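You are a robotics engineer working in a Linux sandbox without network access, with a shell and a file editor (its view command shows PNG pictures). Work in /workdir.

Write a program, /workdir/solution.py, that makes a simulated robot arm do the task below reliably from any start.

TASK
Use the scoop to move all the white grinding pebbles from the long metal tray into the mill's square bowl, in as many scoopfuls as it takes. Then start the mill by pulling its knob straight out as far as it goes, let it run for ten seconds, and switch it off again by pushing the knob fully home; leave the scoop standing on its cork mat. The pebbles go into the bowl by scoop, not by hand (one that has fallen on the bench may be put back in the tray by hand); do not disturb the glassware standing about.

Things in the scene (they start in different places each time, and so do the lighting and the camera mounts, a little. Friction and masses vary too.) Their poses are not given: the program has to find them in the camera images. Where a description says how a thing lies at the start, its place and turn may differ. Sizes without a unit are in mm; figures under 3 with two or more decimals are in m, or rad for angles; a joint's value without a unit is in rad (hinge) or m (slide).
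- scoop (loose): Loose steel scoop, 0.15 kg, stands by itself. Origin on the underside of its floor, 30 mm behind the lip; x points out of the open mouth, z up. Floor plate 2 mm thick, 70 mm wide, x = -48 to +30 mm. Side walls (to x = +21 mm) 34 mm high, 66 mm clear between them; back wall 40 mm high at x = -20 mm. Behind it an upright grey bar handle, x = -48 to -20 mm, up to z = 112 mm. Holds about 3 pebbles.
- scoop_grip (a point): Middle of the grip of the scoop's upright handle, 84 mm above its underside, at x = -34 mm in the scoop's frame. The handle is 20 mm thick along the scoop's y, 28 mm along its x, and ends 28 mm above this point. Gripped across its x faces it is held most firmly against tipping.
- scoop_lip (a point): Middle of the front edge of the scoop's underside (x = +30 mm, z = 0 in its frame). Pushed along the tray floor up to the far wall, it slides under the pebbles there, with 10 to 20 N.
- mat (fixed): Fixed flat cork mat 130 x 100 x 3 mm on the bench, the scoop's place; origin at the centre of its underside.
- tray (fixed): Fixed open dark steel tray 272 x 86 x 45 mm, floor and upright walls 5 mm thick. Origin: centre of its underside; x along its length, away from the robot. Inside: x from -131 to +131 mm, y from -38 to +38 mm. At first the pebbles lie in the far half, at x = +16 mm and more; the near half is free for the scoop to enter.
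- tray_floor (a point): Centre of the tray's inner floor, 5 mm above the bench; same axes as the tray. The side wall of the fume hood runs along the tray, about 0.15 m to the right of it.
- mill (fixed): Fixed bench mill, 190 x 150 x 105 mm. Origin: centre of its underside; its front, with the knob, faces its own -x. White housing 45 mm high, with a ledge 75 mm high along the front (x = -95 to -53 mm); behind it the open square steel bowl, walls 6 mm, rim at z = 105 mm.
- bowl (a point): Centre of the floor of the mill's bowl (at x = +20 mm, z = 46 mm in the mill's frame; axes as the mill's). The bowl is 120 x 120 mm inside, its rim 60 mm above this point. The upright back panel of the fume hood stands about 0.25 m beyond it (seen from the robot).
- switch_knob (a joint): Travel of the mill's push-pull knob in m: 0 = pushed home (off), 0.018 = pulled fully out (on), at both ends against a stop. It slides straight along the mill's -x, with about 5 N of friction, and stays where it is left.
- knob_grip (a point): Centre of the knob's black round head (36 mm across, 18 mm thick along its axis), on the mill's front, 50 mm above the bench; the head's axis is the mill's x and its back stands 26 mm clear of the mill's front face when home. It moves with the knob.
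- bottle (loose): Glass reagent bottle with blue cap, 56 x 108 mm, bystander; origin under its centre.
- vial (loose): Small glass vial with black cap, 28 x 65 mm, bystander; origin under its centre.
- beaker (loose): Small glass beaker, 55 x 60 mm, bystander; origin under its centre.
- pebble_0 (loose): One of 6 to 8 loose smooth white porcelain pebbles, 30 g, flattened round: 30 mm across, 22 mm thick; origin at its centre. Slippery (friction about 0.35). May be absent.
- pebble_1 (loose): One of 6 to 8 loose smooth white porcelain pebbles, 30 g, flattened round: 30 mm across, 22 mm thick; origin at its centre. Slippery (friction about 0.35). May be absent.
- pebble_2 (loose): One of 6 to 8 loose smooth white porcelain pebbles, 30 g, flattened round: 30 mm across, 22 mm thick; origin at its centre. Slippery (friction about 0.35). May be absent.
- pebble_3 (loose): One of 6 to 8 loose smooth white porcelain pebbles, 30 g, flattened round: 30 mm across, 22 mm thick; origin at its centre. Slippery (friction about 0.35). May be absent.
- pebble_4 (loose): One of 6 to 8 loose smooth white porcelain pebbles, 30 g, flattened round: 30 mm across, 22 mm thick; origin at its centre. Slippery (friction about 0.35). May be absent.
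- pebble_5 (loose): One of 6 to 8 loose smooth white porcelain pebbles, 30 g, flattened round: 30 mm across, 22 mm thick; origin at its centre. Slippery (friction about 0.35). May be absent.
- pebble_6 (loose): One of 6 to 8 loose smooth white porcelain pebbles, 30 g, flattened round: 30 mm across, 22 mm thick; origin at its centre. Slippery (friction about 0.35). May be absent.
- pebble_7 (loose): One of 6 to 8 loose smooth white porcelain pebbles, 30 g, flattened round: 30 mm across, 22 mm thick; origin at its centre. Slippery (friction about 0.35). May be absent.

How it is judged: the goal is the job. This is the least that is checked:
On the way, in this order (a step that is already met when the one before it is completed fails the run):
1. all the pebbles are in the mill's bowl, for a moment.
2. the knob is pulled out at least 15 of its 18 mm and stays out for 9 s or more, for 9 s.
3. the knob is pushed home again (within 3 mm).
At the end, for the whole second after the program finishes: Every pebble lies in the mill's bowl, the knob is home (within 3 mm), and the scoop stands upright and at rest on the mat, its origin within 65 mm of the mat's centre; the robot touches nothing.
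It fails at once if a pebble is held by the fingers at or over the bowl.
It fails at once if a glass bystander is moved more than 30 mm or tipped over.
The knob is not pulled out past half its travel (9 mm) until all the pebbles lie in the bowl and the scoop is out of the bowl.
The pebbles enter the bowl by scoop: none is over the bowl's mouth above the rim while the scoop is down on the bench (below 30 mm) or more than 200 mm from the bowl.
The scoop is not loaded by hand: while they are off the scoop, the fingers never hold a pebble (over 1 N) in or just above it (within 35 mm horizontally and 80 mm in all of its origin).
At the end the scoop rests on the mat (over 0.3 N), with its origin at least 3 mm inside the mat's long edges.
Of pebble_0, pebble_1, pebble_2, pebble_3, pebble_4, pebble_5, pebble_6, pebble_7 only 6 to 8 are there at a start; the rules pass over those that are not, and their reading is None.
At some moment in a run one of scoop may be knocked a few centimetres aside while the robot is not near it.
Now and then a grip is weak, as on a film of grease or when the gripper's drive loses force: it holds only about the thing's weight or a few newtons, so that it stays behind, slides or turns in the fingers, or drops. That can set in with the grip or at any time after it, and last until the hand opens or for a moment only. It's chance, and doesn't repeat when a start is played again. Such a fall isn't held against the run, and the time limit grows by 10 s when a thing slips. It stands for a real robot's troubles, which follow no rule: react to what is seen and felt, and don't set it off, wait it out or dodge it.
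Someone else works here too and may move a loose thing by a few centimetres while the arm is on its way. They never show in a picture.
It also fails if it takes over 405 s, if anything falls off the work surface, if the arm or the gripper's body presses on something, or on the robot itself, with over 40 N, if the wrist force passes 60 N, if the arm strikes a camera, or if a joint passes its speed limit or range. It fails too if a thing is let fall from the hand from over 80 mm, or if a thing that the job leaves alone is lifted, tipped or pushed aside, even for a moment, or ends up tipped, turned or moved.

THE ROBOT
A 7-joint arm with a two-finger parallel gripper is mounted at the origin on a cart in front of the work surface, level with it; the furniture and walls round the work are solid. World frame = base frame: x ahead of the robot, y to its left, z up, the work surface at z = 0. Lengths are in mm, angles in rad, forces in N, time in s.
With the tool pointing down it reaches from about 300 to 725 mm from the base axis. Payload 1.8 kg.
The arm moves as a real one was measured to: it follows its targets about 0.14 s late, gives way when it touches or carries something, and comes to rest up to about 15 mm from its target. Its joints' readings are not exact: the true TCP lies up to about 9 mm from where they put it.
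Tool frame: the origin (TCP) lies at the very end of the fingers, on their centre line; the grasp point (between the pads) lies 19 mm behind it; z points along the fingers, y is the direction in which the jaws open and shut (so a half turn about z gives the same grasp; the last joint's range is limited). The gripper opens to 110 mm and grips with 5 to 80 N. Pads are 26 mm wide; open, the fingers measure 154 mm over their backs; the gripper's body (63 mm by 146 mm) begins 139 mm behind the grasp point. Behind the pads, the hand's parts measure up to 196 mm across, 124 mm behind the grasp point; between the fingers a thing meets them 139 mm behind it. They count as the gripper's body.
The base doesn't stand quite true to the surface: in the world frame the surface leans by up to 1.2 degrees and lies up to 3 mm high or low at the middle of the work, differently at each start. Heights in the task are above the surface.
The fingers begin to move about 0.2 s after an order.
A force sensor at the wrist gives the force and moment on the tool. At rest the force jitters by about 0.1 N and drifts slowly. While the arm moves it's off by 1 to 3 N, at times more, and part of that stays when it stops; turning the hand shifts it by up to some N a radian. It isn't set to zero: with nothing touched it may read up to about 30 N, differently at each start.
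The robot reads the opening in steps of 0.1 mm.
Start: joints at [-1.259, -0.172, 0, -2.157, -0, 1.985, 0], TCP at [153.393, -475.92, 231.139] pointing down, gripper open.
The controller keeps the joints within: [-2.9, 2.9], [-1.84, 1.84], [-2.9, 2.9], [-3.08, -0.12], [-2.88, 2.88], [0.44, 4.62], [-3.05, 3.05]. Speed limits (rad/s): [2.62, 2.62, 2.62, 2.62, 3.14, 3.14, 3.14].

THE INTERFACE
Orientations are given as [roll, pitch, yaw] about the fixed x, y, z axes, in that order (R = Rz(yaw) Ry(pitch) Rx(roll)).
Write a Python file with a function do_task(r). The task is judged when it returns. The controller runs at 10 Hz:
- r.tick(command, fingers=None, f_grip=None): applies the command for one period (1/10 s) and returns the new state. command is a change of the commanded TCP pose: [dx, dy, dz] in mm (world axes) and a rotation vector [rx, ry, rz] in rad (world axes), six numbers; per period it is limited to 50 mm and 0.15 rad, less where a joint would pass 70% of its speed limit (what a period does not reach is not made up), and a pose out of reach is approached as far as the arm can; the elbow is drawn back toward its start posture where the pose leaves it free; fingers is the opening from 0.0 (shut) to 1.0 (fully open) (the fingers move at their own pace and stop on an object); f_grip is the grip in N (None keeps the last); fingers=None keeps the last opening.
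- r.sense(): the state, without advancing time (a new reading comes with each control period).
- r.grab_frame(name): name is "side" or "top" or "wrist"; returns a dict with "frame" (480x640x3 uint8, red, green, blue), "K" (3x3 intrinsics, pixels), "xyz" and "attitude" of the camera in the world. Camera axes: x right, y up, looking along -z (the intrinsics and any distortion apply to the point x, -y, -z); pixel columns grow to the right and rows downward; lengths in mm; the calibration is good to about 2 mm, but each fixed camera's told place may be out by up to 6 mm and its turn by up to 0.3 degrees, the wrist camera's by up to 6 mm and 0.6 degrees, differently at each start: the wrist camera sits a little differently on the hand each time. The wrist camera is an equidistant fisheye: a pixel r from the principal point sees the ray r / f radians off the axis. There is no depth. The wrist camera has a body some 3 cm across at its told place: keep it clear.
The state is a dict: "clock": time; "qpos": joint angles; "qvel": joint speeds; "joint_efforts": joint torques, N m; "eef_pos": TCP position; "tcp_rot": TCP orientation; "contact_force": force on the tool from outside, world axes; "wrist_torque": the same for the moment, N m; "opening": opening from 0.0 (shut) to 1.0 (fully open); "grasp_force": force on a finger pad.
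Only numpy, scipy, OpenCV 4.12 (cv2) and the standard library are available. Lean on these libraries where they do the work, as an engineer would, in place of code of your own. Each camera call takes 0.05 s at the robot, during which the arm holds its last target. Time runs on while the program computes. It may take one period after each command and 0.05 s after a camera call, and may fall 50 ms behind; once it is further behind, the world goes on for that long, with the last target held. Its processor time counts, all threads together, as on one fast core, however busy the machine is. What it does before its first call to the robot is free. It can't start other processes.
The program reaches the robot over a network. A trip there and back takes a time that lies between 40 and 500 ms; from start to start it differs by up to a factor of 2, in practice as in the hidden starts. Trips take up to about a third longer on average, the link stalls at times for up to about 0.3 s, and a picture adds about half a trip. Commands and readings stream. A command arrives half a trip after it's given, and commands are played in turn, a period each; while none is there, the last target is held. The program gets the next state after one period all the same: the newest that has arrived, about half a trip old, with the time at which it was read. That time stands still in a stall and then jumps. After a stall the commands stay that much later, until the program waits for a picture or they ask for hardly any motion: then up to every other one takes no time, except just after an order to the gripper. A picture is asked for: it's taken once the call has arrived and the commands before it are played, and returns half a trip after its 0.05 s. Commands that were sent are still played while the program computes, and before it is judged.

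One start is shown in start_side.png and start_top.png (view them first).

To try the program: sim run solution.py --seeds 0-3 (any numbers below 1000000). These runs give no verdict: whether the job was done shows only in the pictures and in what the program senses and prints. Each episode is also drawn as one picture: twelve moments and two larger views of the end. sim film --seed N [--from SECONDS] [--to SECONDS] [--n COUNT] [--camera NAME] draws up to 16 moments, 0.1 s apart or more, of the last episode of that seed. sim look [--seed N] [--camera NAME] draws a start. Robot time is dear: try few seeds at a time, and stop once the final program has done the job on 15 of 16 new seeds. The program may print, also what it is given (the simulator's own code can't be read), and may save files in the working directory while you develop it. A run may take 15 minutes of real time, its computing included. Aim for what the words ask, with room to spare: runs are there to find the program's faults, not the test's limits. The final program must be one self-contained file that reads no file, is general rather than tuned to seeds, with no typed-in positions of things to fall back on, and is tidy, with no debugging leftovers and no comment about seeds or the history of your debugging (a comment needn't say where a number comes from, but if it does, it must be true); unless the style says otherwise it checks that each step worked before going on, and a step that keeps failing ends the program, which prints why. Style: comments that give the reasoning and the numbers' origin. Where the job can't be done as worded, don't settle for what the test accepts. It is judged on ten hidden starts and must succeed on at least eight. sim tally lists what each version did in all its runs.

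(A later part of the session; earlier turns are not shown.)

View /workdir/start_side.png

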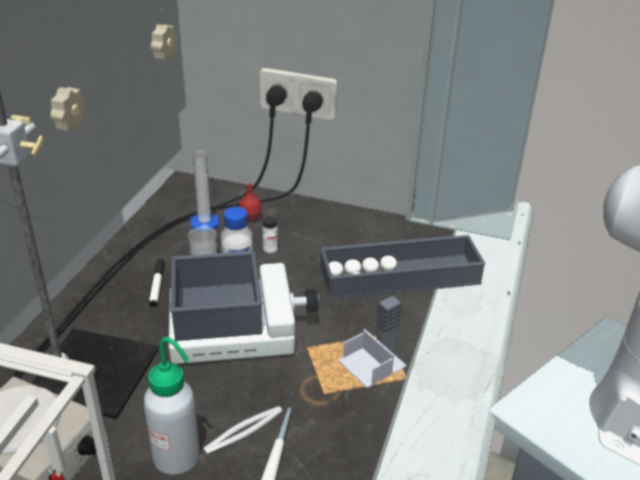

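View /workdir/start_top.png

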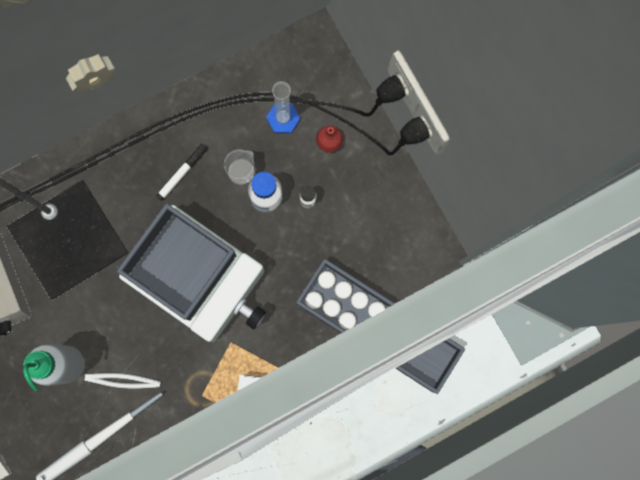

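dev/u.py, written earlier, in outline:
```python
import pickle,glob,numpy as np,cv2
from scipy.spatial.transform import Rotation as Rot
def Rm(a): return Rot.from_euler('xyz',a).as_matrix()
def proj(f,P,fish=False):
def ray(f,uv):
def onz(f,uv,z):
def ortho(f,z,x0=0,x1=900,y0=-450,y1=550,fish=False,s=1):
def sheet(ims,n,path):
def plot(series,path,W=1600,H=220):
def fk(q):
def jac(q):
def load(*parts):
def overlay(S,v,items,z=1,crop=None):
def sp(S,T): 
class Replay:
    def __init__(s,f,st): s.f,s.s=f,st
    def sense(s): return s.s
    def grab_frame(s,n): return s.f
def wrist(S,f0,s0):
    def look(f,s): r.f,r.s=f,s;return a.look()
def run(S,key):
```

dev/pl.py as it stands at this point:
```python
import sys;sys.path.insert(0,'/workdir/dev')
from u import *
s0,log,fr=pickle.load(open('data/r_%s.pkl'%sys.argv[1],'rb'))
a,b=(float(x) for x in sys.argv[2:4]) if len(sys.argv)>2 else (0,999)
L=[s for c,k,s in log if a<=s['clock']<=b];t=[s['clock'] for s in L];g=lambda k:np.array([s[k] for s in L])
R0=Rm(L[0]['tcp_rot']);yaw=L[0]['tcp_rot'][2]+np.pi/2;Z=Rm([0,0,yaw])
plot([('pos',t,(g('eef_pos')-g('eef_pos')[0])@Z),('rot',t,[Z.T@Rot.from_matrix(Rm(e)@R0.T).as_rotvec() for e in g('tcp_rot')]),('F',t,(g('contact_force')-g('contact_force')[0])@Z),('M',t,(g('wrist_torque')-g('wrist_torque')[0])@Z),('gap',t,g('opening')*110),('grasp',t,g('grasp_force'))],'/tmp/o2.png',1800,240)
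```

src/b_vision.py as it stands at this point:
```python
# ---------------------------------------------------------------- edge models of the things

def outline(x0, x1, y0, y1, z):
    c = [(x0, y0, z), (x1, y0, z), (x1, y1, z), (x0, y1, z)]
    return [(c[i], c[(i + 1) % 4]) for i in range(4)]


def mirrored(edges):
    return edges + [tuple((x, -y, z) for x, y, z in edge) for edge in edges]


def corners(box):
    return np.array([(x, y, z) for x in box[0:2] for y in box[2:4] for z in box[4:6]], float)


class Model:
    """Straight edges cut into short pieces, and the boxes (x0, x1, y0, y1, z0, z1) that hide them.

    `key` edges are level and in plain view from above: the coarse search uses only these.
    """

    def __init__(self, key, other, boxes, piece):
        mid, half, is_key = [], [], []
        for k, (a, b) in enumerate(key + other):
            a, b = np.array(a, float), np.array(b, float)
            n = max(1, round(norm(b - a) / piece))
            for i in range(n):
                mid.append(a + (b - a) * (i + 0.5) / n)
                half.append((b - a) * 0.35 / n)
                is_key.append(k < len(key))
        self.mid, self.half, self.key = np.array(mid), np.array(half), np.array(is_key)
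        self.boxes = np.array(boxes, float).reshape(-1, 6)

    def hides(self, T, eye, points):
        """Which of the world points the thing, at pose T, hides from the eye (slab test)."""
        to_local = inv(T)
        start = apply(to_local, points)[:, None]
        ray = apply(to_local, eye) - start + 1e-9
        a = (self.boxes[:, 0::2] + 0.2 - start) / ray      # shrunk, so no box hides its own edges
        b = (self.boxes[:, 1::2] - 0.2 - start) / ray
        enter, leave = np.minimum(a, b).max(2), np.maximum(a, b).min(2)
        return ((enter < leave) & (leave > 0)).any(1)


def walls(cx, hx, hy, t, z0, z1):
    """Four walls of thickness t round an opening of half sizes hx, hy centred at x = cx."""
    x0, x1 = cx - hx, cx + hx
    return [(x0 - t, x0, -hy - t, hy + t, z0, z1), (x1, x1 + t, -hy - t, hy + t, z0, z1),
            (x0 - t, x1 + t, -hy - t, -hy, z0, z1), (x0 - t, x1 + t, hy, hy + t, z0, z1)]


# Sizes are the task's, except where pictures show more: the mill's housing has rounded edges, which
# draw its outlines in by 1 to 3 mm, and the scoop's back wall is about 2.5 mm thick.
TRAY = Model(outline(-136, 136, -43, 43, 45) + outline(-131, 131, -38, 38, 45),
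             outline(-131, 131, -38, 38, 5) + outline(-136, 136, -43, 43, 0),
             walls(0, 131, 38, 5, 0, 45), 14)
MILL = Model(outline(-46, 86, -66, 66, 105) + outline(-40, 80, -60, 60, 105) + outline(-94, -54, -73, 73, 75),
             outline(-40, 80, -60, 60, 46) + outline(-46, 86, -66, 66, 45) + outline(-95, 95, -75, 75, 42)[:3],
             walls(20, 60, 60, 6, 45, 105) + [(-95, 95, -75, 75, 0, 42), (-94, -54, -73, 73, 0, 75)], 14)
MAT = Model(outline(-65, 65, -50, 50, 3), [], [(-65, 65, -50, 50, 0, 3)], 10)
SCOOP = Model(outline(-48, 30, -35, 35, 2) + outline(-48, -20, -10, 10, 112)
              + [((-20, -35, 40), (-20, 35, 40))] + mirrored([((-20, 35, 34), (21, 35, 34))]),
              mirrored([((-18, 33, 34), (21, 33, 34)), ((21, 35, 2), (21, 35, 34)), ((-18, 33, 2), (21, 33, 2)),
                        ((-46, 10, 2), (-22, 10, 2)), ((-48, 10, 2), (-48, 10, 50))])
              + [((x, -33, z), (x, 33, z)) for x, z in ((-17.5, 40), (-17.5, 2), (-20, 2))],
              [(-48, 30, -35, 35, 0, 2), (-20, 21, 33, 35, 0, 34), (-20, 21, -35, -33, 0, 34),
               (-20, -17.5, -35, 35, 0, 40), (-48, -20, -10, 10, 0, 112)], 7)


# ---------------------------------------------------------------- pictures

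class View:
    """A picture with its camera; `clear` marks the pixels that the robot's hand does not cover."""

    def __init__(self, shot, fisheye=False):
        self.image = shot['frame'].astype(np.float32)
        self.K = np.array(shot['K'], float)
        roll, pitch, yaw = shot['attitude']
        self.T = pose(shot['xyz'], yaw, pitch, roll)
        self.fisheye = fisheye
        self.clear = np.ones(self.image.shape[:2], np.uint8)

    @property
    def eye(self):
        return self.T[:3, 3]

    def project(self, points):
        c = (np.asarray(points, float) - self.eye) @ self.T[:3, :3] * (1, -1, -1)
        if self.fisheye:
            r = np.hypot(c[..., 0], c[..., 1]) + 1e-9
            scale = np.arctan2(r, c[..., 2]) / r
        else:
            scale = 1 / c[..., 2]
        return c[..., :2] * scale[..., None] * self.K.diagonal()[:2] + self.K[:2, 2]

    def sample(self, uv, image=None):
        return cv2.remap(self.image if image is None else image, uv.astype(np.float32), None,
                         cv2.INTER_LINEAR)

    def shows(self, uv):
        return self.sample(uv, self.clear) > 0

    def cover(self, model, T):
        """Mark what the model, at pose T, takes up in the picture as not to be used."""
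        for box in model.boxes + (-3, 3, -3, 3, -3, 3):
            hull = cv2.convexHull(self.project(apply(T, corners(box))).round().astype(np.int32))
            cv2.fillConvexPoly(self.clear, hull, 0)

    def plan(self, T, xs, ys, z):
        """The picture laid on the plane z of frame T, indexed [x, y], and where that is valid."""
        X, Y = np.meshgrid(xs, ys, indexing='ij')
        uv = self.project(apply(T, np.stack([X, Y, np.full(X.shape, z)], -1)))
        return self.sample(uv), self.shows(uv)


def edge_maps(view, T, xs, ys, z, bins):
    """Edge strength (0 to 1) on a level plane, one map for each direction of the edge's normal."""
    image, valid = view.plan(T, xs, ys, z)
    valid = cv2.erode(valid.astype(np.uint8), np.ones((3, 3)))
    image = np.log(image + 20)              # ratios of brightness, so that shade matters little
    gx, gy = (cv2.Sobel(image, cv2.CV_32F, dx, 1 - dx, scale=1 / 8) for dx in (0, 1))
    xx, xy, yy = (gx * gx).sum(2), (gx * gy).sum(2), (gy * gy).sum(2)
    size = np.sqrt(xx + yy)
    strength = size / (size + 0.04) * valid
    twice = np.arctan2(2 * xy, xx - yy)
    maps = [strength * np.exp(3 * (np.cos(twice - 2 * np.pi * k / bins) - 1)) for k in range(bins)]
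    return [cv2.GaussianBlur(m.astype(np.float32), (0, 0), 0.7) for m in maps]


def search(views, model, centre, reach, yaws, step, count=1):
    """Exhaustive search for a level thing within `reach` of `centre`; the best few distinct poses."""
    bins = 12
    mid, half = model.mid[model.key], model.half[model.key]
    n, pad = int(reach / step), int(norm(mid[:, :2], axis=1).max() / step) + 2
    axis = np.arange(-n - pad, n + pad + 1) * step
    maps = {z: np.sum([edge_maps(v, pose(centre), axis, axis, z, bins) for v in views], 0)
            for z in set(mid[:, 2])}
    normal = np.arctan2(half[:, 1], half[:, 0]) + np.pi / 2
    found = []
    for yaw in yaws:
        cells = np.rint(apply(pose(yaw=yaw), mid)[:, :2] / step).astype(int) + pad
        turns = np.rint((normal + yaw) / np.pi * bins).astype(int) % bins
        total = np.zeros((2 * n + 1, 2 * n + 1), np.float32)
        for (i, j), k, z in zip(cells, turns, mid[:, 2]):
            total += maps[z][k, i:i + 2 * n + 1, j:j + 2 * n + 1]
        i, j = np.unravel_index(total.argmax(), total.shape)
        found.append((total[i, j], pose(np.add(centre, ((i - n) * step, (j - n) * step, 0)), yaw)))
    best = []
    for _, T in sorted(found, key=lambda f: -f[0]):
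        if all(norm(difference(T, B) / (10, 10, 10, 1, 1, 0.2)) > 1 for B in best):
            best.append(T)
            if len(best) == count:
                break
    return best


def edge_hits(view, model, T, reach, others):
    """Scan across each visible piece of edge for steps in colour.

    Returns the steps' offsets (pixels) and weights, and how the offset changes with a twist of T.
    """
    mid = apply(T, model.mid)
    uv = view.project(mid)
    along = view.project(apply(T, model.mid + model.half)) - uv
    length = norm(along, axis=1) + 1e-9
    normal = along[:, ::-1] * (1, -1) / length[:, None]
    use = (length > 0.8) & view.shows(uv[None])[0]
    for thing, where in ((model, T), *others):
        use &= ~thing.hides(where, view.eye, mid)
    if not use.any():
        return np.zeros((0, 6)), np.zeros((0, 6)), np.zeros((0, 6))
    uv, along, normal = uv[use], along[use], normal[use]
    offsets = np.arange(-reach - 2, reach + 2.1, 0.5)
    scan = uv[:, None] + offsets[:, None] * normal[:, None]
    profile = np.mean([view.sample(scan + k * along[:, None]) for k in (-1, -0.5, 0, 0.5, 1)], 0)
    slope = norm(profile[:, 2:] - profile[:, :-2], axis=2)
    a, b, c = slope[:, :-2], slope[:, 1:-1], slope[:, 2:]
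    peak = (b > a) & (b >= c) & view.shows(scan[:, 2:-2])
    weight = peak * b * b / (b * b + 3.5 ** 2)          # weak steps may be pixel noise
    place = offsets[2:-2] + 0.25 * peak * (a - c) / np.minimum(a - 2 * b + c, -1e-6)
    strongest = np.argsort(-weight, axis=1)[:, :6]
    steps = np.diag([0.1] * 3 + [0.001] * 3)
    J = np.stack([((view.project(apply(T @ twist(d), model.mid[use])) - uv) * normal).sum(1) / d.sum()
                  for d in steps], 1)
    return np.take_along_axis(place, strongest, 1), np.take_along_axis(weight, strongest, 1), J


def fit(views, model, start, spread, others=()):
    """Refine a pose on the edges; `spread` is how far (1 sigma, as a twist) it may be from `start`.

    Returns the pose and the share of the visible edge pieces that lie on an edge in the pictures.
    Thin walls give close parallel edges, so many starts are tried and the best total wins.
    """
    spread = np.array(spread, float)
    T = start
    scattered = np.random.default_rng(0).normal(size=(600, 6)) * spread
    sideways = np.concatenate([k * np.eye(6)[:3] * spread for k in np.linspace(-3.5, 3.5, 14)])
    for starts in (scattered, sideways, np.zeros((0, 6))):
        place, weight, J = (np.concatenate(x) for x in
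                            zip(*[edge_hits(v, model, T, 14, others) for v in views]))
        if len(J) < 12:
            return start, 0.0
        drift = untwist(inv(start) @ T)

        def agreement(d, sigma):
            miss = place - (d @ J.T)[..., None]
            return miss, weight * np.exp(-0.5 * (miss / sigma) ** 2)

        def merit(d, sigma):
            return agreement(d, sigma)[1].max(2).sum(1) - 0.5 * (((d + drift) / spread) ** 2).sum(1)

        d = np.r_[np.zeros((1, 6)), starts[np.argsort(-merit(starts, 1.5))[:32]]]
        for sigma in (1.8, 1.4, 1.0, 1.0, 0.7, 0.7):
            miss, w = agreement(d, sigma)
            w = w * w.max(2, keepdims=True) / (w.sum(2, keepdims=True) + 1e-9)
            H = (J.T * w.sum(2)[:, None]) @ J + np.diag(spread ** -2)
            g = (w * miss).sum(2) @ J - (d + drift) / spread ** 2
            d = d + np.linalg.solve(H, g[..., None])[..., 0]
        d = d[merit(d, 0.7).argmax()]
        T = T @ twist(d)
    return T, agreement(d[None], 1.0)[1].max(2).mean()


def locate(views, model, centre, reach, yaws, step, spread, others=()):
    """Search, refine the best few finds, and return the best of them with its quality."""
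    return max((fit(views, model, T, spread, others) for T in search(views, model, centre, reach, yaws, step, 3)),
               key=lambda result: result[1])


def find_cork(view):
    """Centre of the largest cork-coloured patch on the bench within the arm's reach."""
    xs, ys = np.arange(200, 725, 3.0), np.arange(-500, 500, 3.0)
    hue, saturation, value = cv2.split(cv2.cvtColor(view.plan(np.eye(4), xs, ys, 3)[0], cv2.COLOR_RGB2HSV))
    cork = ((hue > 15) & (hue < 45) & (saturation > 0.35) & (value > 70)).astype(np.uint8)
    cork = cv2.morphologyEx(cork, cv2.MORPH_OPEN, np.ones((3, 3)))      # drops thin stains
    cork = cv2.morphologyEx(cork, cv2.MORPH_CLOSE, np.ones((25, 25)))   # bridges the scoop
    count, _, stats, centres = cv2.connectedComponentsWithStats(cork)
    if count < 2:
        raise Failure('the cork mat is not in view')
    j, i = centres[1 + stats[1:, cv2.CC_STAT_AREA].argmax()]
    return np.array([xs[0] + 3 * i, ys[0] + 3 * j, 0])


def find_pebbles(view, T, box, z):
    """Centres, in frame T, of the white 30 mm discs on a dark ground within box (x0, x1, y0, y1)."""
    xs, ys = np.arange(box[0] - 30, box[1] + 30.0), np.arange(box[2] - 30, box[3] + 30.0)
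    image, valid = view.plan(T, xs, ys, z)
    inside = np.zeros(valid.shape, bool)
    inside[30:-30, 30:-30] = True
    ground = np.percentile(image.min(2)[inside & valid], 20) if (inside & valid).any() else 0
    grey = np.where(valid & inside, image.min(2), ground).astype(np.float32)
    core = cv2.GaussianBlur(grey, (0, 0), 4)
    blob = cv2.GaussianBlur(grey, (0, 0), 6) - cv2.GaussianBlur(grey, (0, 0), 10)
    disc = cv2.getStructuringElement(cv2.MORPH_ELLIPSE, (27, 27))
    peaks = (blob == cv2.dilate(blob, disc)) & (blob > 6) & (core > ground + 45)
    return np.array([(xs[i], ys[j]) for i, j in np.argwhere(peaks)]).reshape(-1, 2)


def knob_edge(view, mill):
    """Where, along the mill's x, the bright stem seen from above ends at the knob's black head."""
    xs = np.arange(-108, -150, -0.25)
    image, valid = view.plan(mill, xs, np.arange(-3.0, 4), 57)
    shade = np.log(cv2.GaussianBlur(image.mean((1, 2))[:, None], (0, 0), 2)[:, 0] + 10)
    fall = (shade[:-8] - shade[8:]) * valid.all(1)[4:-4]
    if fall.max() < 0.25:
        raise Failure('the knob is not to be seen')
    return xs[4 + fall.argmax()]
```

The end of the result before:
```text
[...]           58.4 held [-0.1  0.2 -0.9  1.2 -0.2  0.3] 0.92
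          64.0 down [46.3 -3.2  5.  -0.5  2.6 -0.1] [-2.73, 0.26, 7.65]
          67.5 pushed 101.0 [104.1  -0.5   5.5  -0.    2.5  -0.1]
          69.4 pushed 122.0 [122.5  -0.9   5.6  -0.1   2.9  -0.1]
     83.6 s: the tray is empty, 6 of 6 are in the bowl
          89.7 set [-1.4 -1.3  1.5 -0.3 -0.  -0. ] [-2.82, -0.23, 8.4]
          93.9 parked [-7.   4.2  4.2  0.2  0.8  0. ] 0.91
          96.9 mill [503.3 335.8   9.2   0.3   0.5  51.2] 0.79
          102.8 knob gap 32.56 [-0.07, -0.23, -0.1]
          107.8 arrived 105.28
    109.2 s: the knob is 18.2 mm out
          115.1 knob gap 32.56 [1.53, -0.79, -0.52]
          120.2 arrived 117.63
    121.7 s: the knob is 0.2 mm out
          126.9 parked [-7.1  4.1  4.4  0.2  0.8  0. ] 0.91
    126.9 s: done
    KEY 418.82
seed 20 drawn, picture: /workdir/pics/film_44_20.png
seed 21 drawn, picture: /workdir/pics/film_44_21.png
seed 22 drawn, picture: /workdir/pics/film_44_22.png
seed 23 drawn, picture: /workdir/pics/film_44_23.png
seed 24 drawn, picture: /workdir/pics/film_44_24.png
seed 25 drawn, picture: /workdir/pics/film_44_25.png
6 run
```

```bash
cd /workdir; python3 - <<'E'
import sys;sys.path.insert(0,'dev')
from u import *
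S=load();ims=[]
for k,xs in (('439.79',(59.8,94.1)),('388.93',(53.3,81.2)),('396.70',(13.1,1))):
    V,t=run(S,k)
    ims+=[overlay(S,V[int(np.argmin(abs(np.array(t)-x)))],[]) for x in xs]
sheet(ims,3,'/tmp/o.png')
E
sim film --seed 21 --from 42 --to 52 --n 16 --camera wrist; grep -e "seed 2" -e ' tray \[' -e fixed /tmp/run1.txt | cut -c1-170
```

View /tmp/o.png

```text
picture: /workdir/pics/part_1_21.png
seed 20: ran (157.19 s, 1.36 s of it while the program computed)
          0.0 fixed [460.9 -57.5   8.3  -0.4  -0.1  52.4] [501.4 335.1   3.5  -0.5  -0.4  53.5] [419.8 127.3   0.1   0.    0.2  47.9]
          11.2 tray [466.1 -48.4  15.6  -0.3  -0.1  52.2] 0.76
          30.1 tray [468.5 -49.4  12.2  -0.4  -0.2  52.3] 0.78
          60.1 tray [468.7 -48.4  10.9  -0.4  -0.3  52.3] 0.77
          89.0 tray [468.8 -48.   10.4  -0.3  -0.4  52.3] 0.79
seed 21: ran (96.32 s, 1.14 s of it while the program computed)
          0.0 fixed [447.2 -36.6  -2.7  -0.4   1.1  39.5] [526.1 343.7  -8.3   0.6   0.7  47.1] [428.5 114.   -6.7  -0.4   0.5  51.1]
          12.0 tray [457.6 -29.7  13.   -0.4   0.1  39.8] 0.84
          32.6 tray [458.3 -31.4  12.5  -0.3   0.2  39.8] 0.87
          64.3 tray [458.3 -31.8  12.7  -0.3   0.2  39.7] 0.88
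seed 22: ran (163.63 s, 1.38 s of it while the program computed)
          0.0 fixed [498.   31.7  -3.   -0.1   0.4  51.2] [507.8 334.6  -4.4   0.5   0.2  55.2] [385.  144.9  -3.8  -0.3   0.1  38.2]
          12.2 tray [504.6  37.5   7.6  -0.5  -0.2  51.5] 0.84
          32.3 tray [505.2  35.8   7.8  -0.2  -0.1  51.5] 0.84
          62.8 tray [504.9  36.5   7.2   0.1   0.1  51.4] 0.82
          90.6 tray [504.8  36.7   7.1   0.4   0.2  51.5] 0.77
seed 23: ran (83.24 s, 1.02 s of it while the program computed)
          0.0 fixed [457.3  21.7  -0.2  -0.8   0.   53.2] [527.7 344.5  -4.   -0.8   0.1  47.4] [401.1 182.3  -5.8  -0.5  -0.2  43.2]
          11.1 tray [460.5  28.6  13.4  -0.3  -0.1  53.5] 0.86
          27.8 tray [460.8  27.2  13.4  -0.2   0.   53.2] 0.71
          57.1 tray [461.   28.3  12.5  -0.1   0.1  53.3] 0.71
seed 24: ran (155.67 s, 1.63 s of it while the program computed)
          0.0 fixed [457.9 -14.4   9.6   0.1   0.1  48.4] [499.5 344.7  16.3   0.3  -0.7  52.9] [412.8 146.6  28.9   0.    0.2 -44.7]
          11.1 tray [470.2 -20.8   3.7  -0.8  -0.6  48.2] 0.85
          29.7 tray [470.4 -22.6   5.5  -0.6  -0.6  48.6] 0.84
          60.7 tray [470.5 -21.8   4.3  -0.5  -0.6  48.6] 0.86
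seed 25: ran (128.39 s, 1.38 s of it while the program computed)
          0.0 fixed [464.8 -25.8   3.1   0.3   0.2  57.6] [493.2 328.2   1.6   0.3   0.9  51.2] [435.4 176.    1.2  -0.3  -0.   60.4]
          11.0 tray [474.8 -21.1  12.2   0.2   0.5  57.3] 0.86
          29.8 tray [475.4 -22.2  10.9   0.5   0.9  57.6] 0.81
          58.4 tray [475.1 -21.4  10.7   0.7   1.1  57.6] 0.83
seed 20 drawn, picture: /workdir/pics/film_44_20.png
seed 21 drawn, picture: /workdir/pics/film_44_21.png
seed 22 drawn, picture: /workdir/pics/film_44_22.png
seed 23 drawn, picture: /workdir/pics/film_44_23.png
seed 24 drawn, picture: /workdir/pics/film_44_24.png
seed 25 drawn, picture: /workdir/pics/film_44_25.png
```

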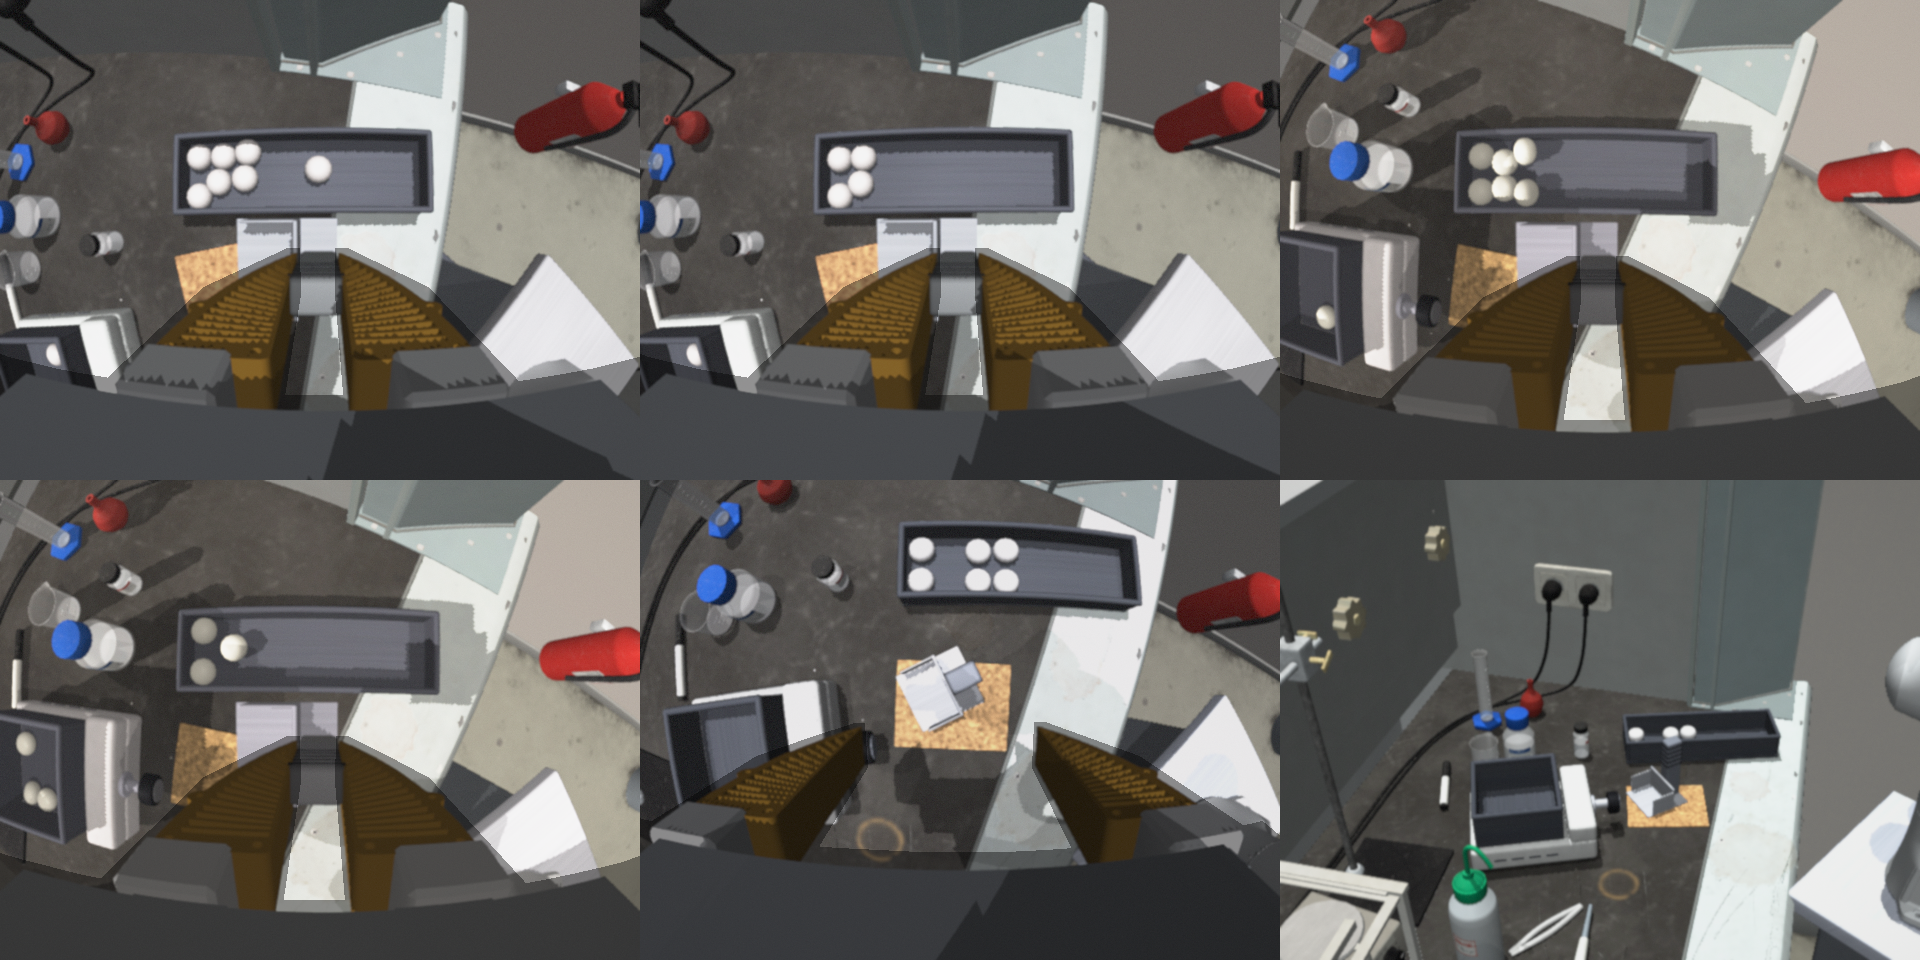

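View /workdir/pics/part_1_21.png

```bash
cd /workdir; python3 dev/pl.py 439.79 36 50
```

View /tmp/o2.png

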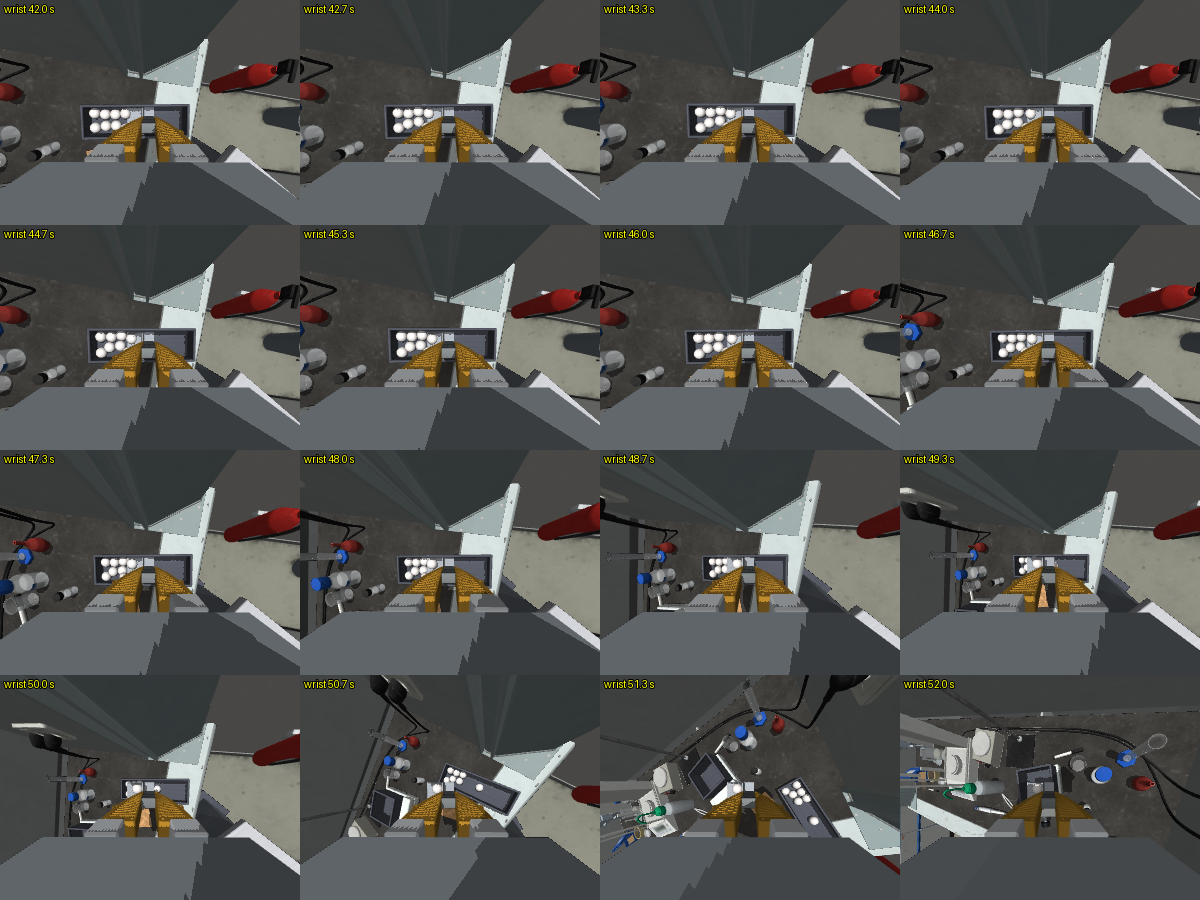

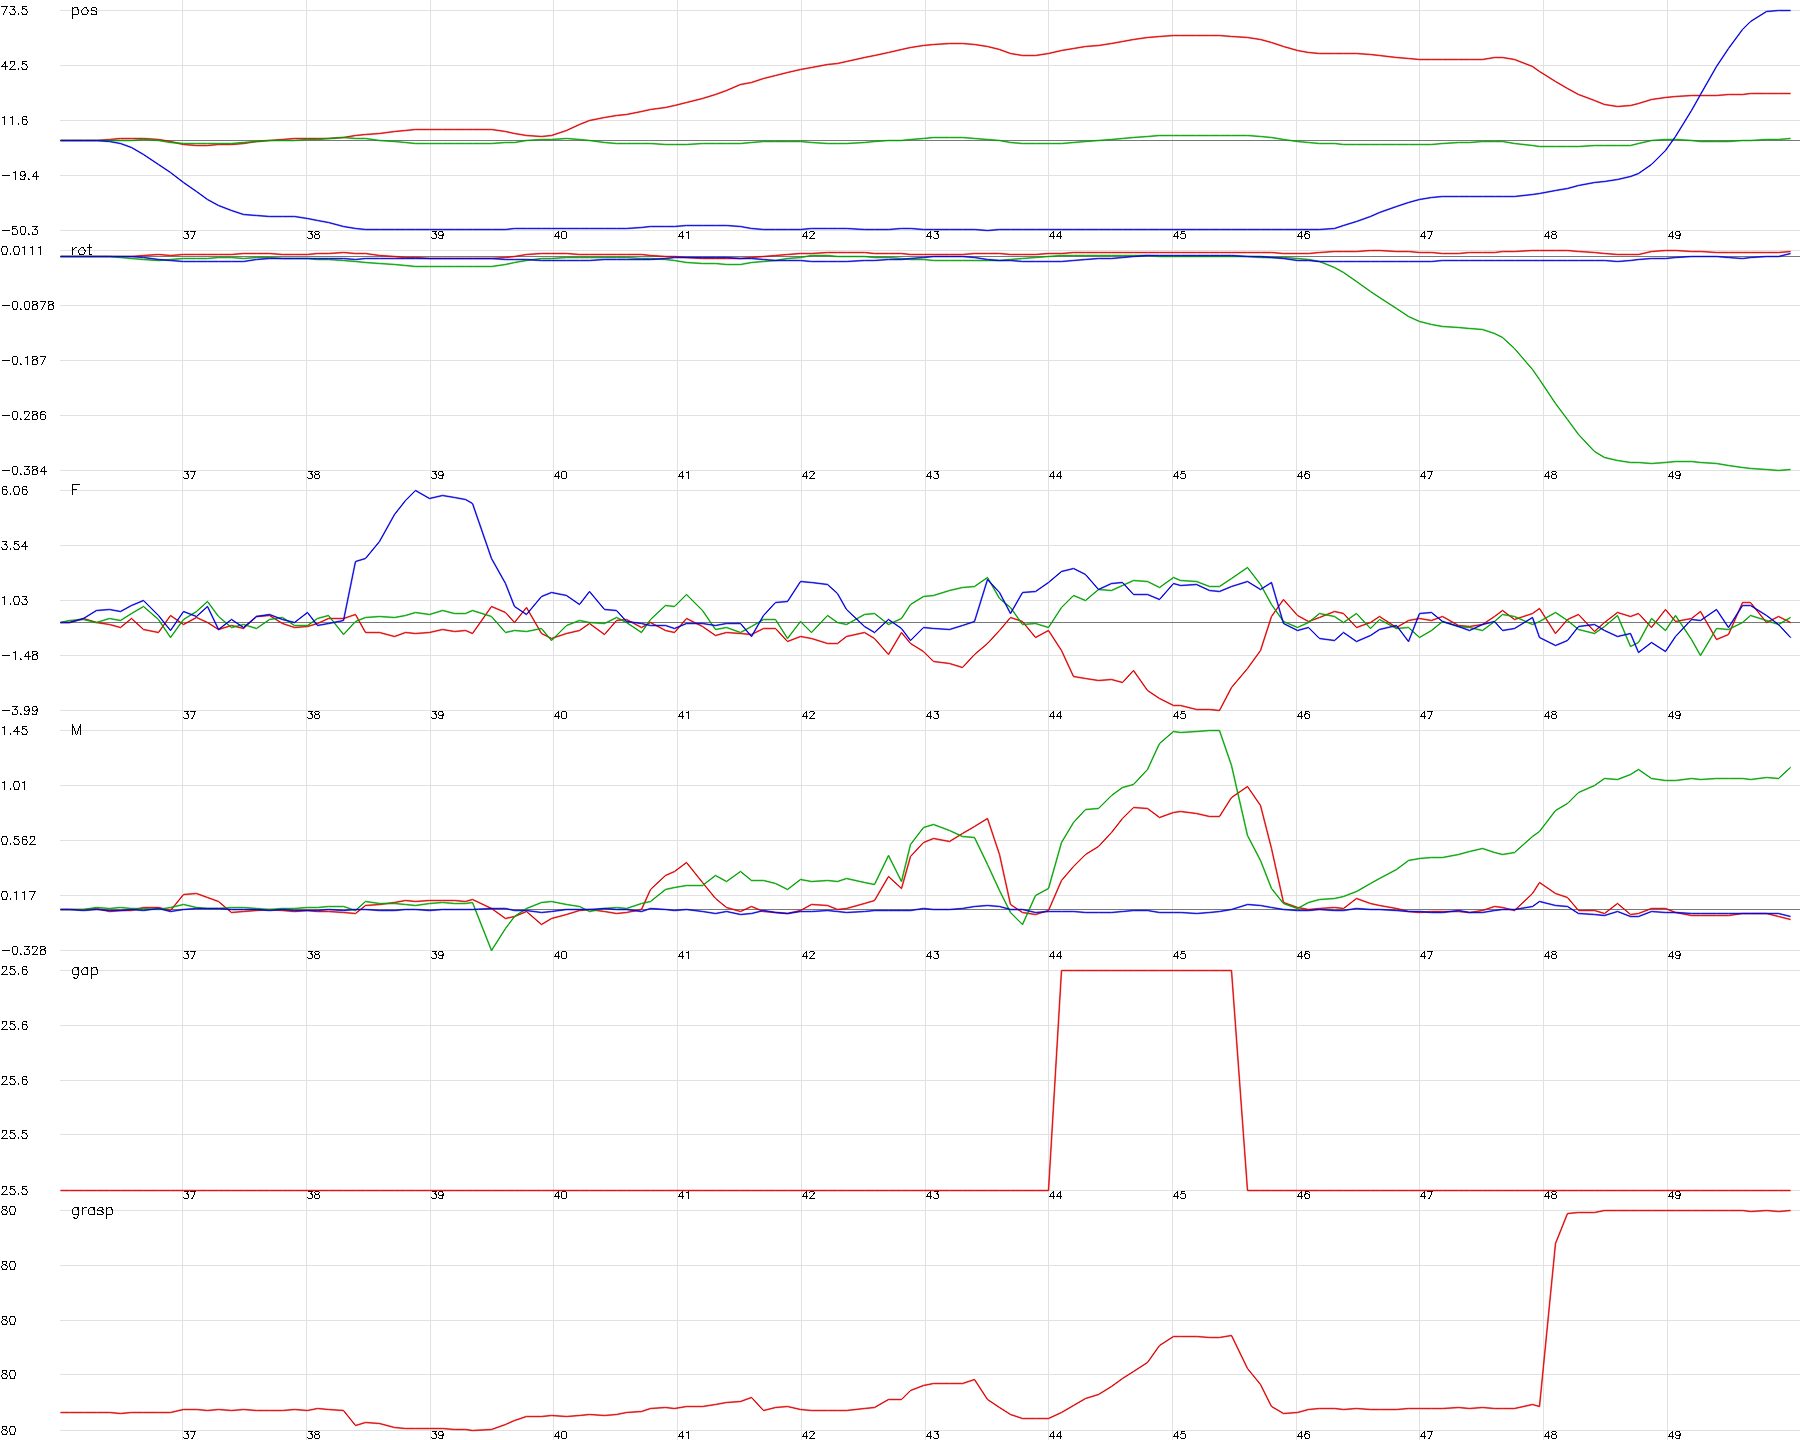

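```bash
cd /workdir; python3 - <<'E'
s=open('src/b_vision.py').read()
a=s.index("def find_pebbles");b=s.index("def knob_edge")
s=s[:a]+'''def find_pebbles(view, T, box, z, least=0.55):
    """Centres, in frame T, of the pebbles within box (x0, x1, y0, y1) at height z, the clearest first.

    A pebble in shade is no brighter than lit steel, so it is told by shape: a core brighter than
    something 11 to 18 mm away in nearly every direction. Its dim flank gives that even beside another.
    """
    pad = 20
    xs, ys = np.arange(box[0] - pad, box[1] + pad + 1.0), np.arange(box[2] - pad, box[3] + pad + 1.0)
    image, valid = view.plan(T, xs, ys, z)
    shade = cv2.GaussianBlur(np.log(image.min(2) + 10), (0, 0), 0.8)

    def ring(radius, angle):
        i, j = pad + round(radius * np.cos(angle)), pad + round(radius * np.sin(angle))
        return shade[i:i + len(xs) - 2 * pad, j:j + len(ys) - 2 * pad]

    angles = np.linspace(0, 2 * np.pi, 24, endpoint=False)
    core = np.array([np.minimum(ring(3, a), ring(7, a)) for a in angles])
    darkest = np.array([np.min([ring(r, a) for r in (11, 13, 15, 16.5, 18)], 0) for a in angles])
    contrast = np.sort(np.clip((core - darkest) / 0.3, -1, 1), 0)
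    score = cv2.GaussianBlur(contrast[:16].mean(0), (0, 0), 1.5) * valid[pad:-pad, pad:-pad]
    score[core.mean(0) < np.log(95)] = 0        # even in shade a pebble is brighter than this
    found = []
    while score.max() > least:
        i, j = np.unravel_index(score.argmax(), score.shape)
        found.append((xs[i + pad], ys[j + pad]))
        SC.append(score.max())  # DEV
        cv2.circle(score, (int(j), int(i)), 17, 0, -1)
    return np.array(found).reshape(-1, 2)


SC = []  # DEV
'''+s[b:]
open('src/b_vision.py','w').write(s)
E
cat > dev/peb.py <<'E'
import sys,re;sys.path.insert(0,'dev')
from u import *
S=load()
txt=''.join(open(p).read() for p in sys.argv[1:])
for blk in re.split(r'\nseed ','\n'+txt):
    m=re.search(r'KEY (\S+)',blk)
    if not m: continue
    V,t=run(S,m[1]);num=lambda x:[float(y) for y in x.split()]
    T=tw(S,*num(re.findall(r' tray \[(.*?)\]',blk)[0]));M=tw(S,*num(re.search(r'fixed \[.*?\] \[(.*?)\]',blk)[1]));M,_=S.fit(V[1:2],S.MILL,M,S.LOOSE)
    def f(v,T,box,z):
        S.SC.clear();S.find_pebbles(v,T,box,z,.15);return ' '.join('%2d'%(100*x) for x in S.SC)
    print('seed',blk[:3],f(V[4],T,S.TRAY_INSIDE,16))
    for i in range(5,len(V)):
        if not V[i].fisheye and V[i-1].fisheye and V[i].eye[2]>1200: print('   %5.1f  %-36s| %s'%(t[i],f(V[i-1],T,S.TRAY_INSIDE,16),f(V[i],M,S.BOWL_INSIDE,57)))
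E
python3 dev/peb.py /tmp/run1.txt
```

```text
seed 20: 99 99 99 99 99 99 36 30
    26.9  99 99 99 99 99 99 34 30             | 47
    57.0  99 99 99 96 95 35                   | 99 44
    85.8  99 99 35                            | 94 91 86 79 47
   112.6  35                                  | 99 99 95 92 88 79 34
seed 21: 99 99 99 99 99 99 99 99 46 20 16 15
    29.3  99 99 99 99 99 99 99 99 48 22 15 15 | 37 35 24 23
    60.6  99 99 99 98 96 96 96 48 47 38 32 22 19 15| 99 37 35 24 23
    94.9  97 97 96 96 47 33 28 21 16          | 99 99 99 99 36 35 21
seed 22: 99 99 99 99 99 99 99 55 53 32 31 28 26 22 16
    28.4  99 99 99 99 99 99 99 70 58 56 35 28 27 27| 43 27 22 21 16
    60.2  99 99 99 97 96 64 64 58 39 38 35 30 27 22 19| 99 99 41 27 23 20 16
    87.1  99 99 75 60 56 32 30 26 26 19       | 99 99 99 99 99 38 27 22 22 19
   115.8  76 61 58 43 41 32 23 23 21          | 99 99 99 99 99 99 98 27 18 17
seed 23: 99 99 99 99 99 99 98 37 32 27 25 22
    24.7  99 99 99 99 99 99 98 39 32 27 26 25 | 48 29 28 26 24
    53.9  99 99 98 97 88 86 39 37 28 26 24 22 | 99 42 30 30 26
    81.9  99 99 99 43 41 39 32 29 26          | 99 99 97 96 48 30 26 24 22
seed 24: 99 99 99 99 99 99 44 37 33 30 19 17
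    26.3  99 99 99 99 99 99 49 36 29 23 22 19 17 17| 42 40 36 33
    57.5  99 99 49 34 28 22 18 15             | 98 98 96 96 42 36
    84.7  52 52 36 19 18 17 16 15 15 15       | 99 99 99 99 92 92 42 16
seed 25: 99 99 99 99 99 99 38 36 31 27 24 23 15 15
    26.5  99 99 99 99 99 99 38 33 32 29 25    | 35 30 15
    55.2  99 99 99 99 29 22 20                | 99 99 33 27
    83.9  29 28 27                            | 99 99 99 99 98 98 49 19
```

```bash
cd /workdir; cp src/b_vision.py /tmp/bv.py; for p in "6 0.12" "4 0.1" "8 0.15"; do set -- $p; sed "s#/ 0.3, -1#/ $2, -1#; s#contrast\[:16\]#contrast[:$1]#" /tmp/bv.py > src/b_vision.py; echo == $p; python3 dev/peb.py /tmp/run1.txt | tr ' ' '\n' | grep -E '^[0-9]{2}\|?$' | tr -d '|' | sort -n | uniq -c | awk '{printf "%s:%s ",$2,$1}'; echo; done;  python3 dev/peb.py /tmp/run1.txt
```

```text
== 6 0.12
16:1 17:1 18:2 19:2 20:1 21:1 22:2 25:1 27:1 28:1 29:2 36:1 37:2 39:2 44:1 48:1 55:1 57:1 71:1 77:1 78:1 81:1 93:1 95:2 96:1 97:1 98:5 99:161 
== 4 0.1
15:1 16:1 23:1 24:1 25:1 31:1 37:1 40:1 42:1 64:1 80:2 83:1 96:1 97:2 98:3 99:162 
== 8 0.15
15:1 16:2 20:1 23:5 24:1 27:1 28:3 29:1 30:1 32:1 33:2 34:1 35:2 36:1 38:2 42:1 45:3 53:1 57:1 62:1 65:1 68:1 71:1 72:1 75:1 89:1 91:2 94:1 95:3 96:1 97:1 98:2 99:162 
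seed 20: 99 99 99 99 99 99
    26.9  99 99 99 99 99 99                   | 27
    57.0  99 99 99 99 99                      | 99 28
    85.8  99 99                               | 99 97 94 89 38
   112.6                                      | 99 99 99 98 96 91 15
seed 21: 99 99 99 99 99 99 99 99
    29.3  99 99 99 99 99 99 99 99             | 
    60.6  99 99 99 99 99 99 99 29 16          | 99
    94.9  99 99 99 99                         | 99 99 99 99
seed 22: 99 99 99 99 99 99 99 33 28
    28.4  99 99 99 99 99 99 99 68 65 35       | 
    60.2  99 99 99 99 99 75 62 35             | 99 99
    87.1  99 99 71 53 36                      | 99 99 99 99 99
   115.8  72 57 38                            | 99 99 99 99 99 99 98
seed 23: 99 99 99 99 99 99 99
    24.7  99 99 99 99 99 99 99                | 45 32
    53.9  99 99 99 99 95 91 24                | 99 45 33
    81.9  99 99 99 30                         | 99 99 99 99 45 34
seed 24: 99 99 99 99 99 99 23
    26.3  99 99 99 99 99 99 23                | 
    57.5  99 99 23                            | 99 99 99 99
    84.7  28                                  | 99 99 99 99 95 95
seed 25: 99 99 99 99 99 99 23 20 16
    26.5  99 99 99 99 99 99 23                | 
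    55.2  99 99 99 99                         | 99 99
    83.9                                      | 99 99 99 99 99 99 42
```

```bash
cd /workdir; sed "s#/ 0.3, -1#/ 0.12, -1#; s#contrast\[:16\]#contrast[:5]#" /tmp/bv.py > src/b_vision.py; python3 - <<'E'
import sys;sys.path.insert(0,'dev')
from u import *
S=load();ims=[]
for k,x,T in (('429.40',86.7,(504.6,37.5,7.6,0,0,51.5)),('429.40',59.9,(504.6,37.5,7.6,0,0,51.5)),('388.93',53.3,(460.5,28.6,13.4,0,0,53.5))):
    V,t=run(S,k);i=int(np.argmin(abs(np.array(t)-x)));i-=not V[i].fisheye;v=V[i];T=tw(S,*T)
    im=cv2.resize(v.plan(T,np.arange(-150,150.),np.arange(-60,60.),16)[0][...,::-1].astype(np.uint8),None,fx=3,fy=3);S.SC.clear()
    for p,s in zip(S.find_pebbles(v,T,S.TRAY_INSIDE,16,.3),S.SC): cv2.putText(im,'%d'%(100*s),(int(p[1]+60)*3,int(p[0]+150)*3),0,.5,(0,0,255))
    ims.append(im)
sheet(ims,3,'/tmp/o.png')
E
```

View /tmp/o.png

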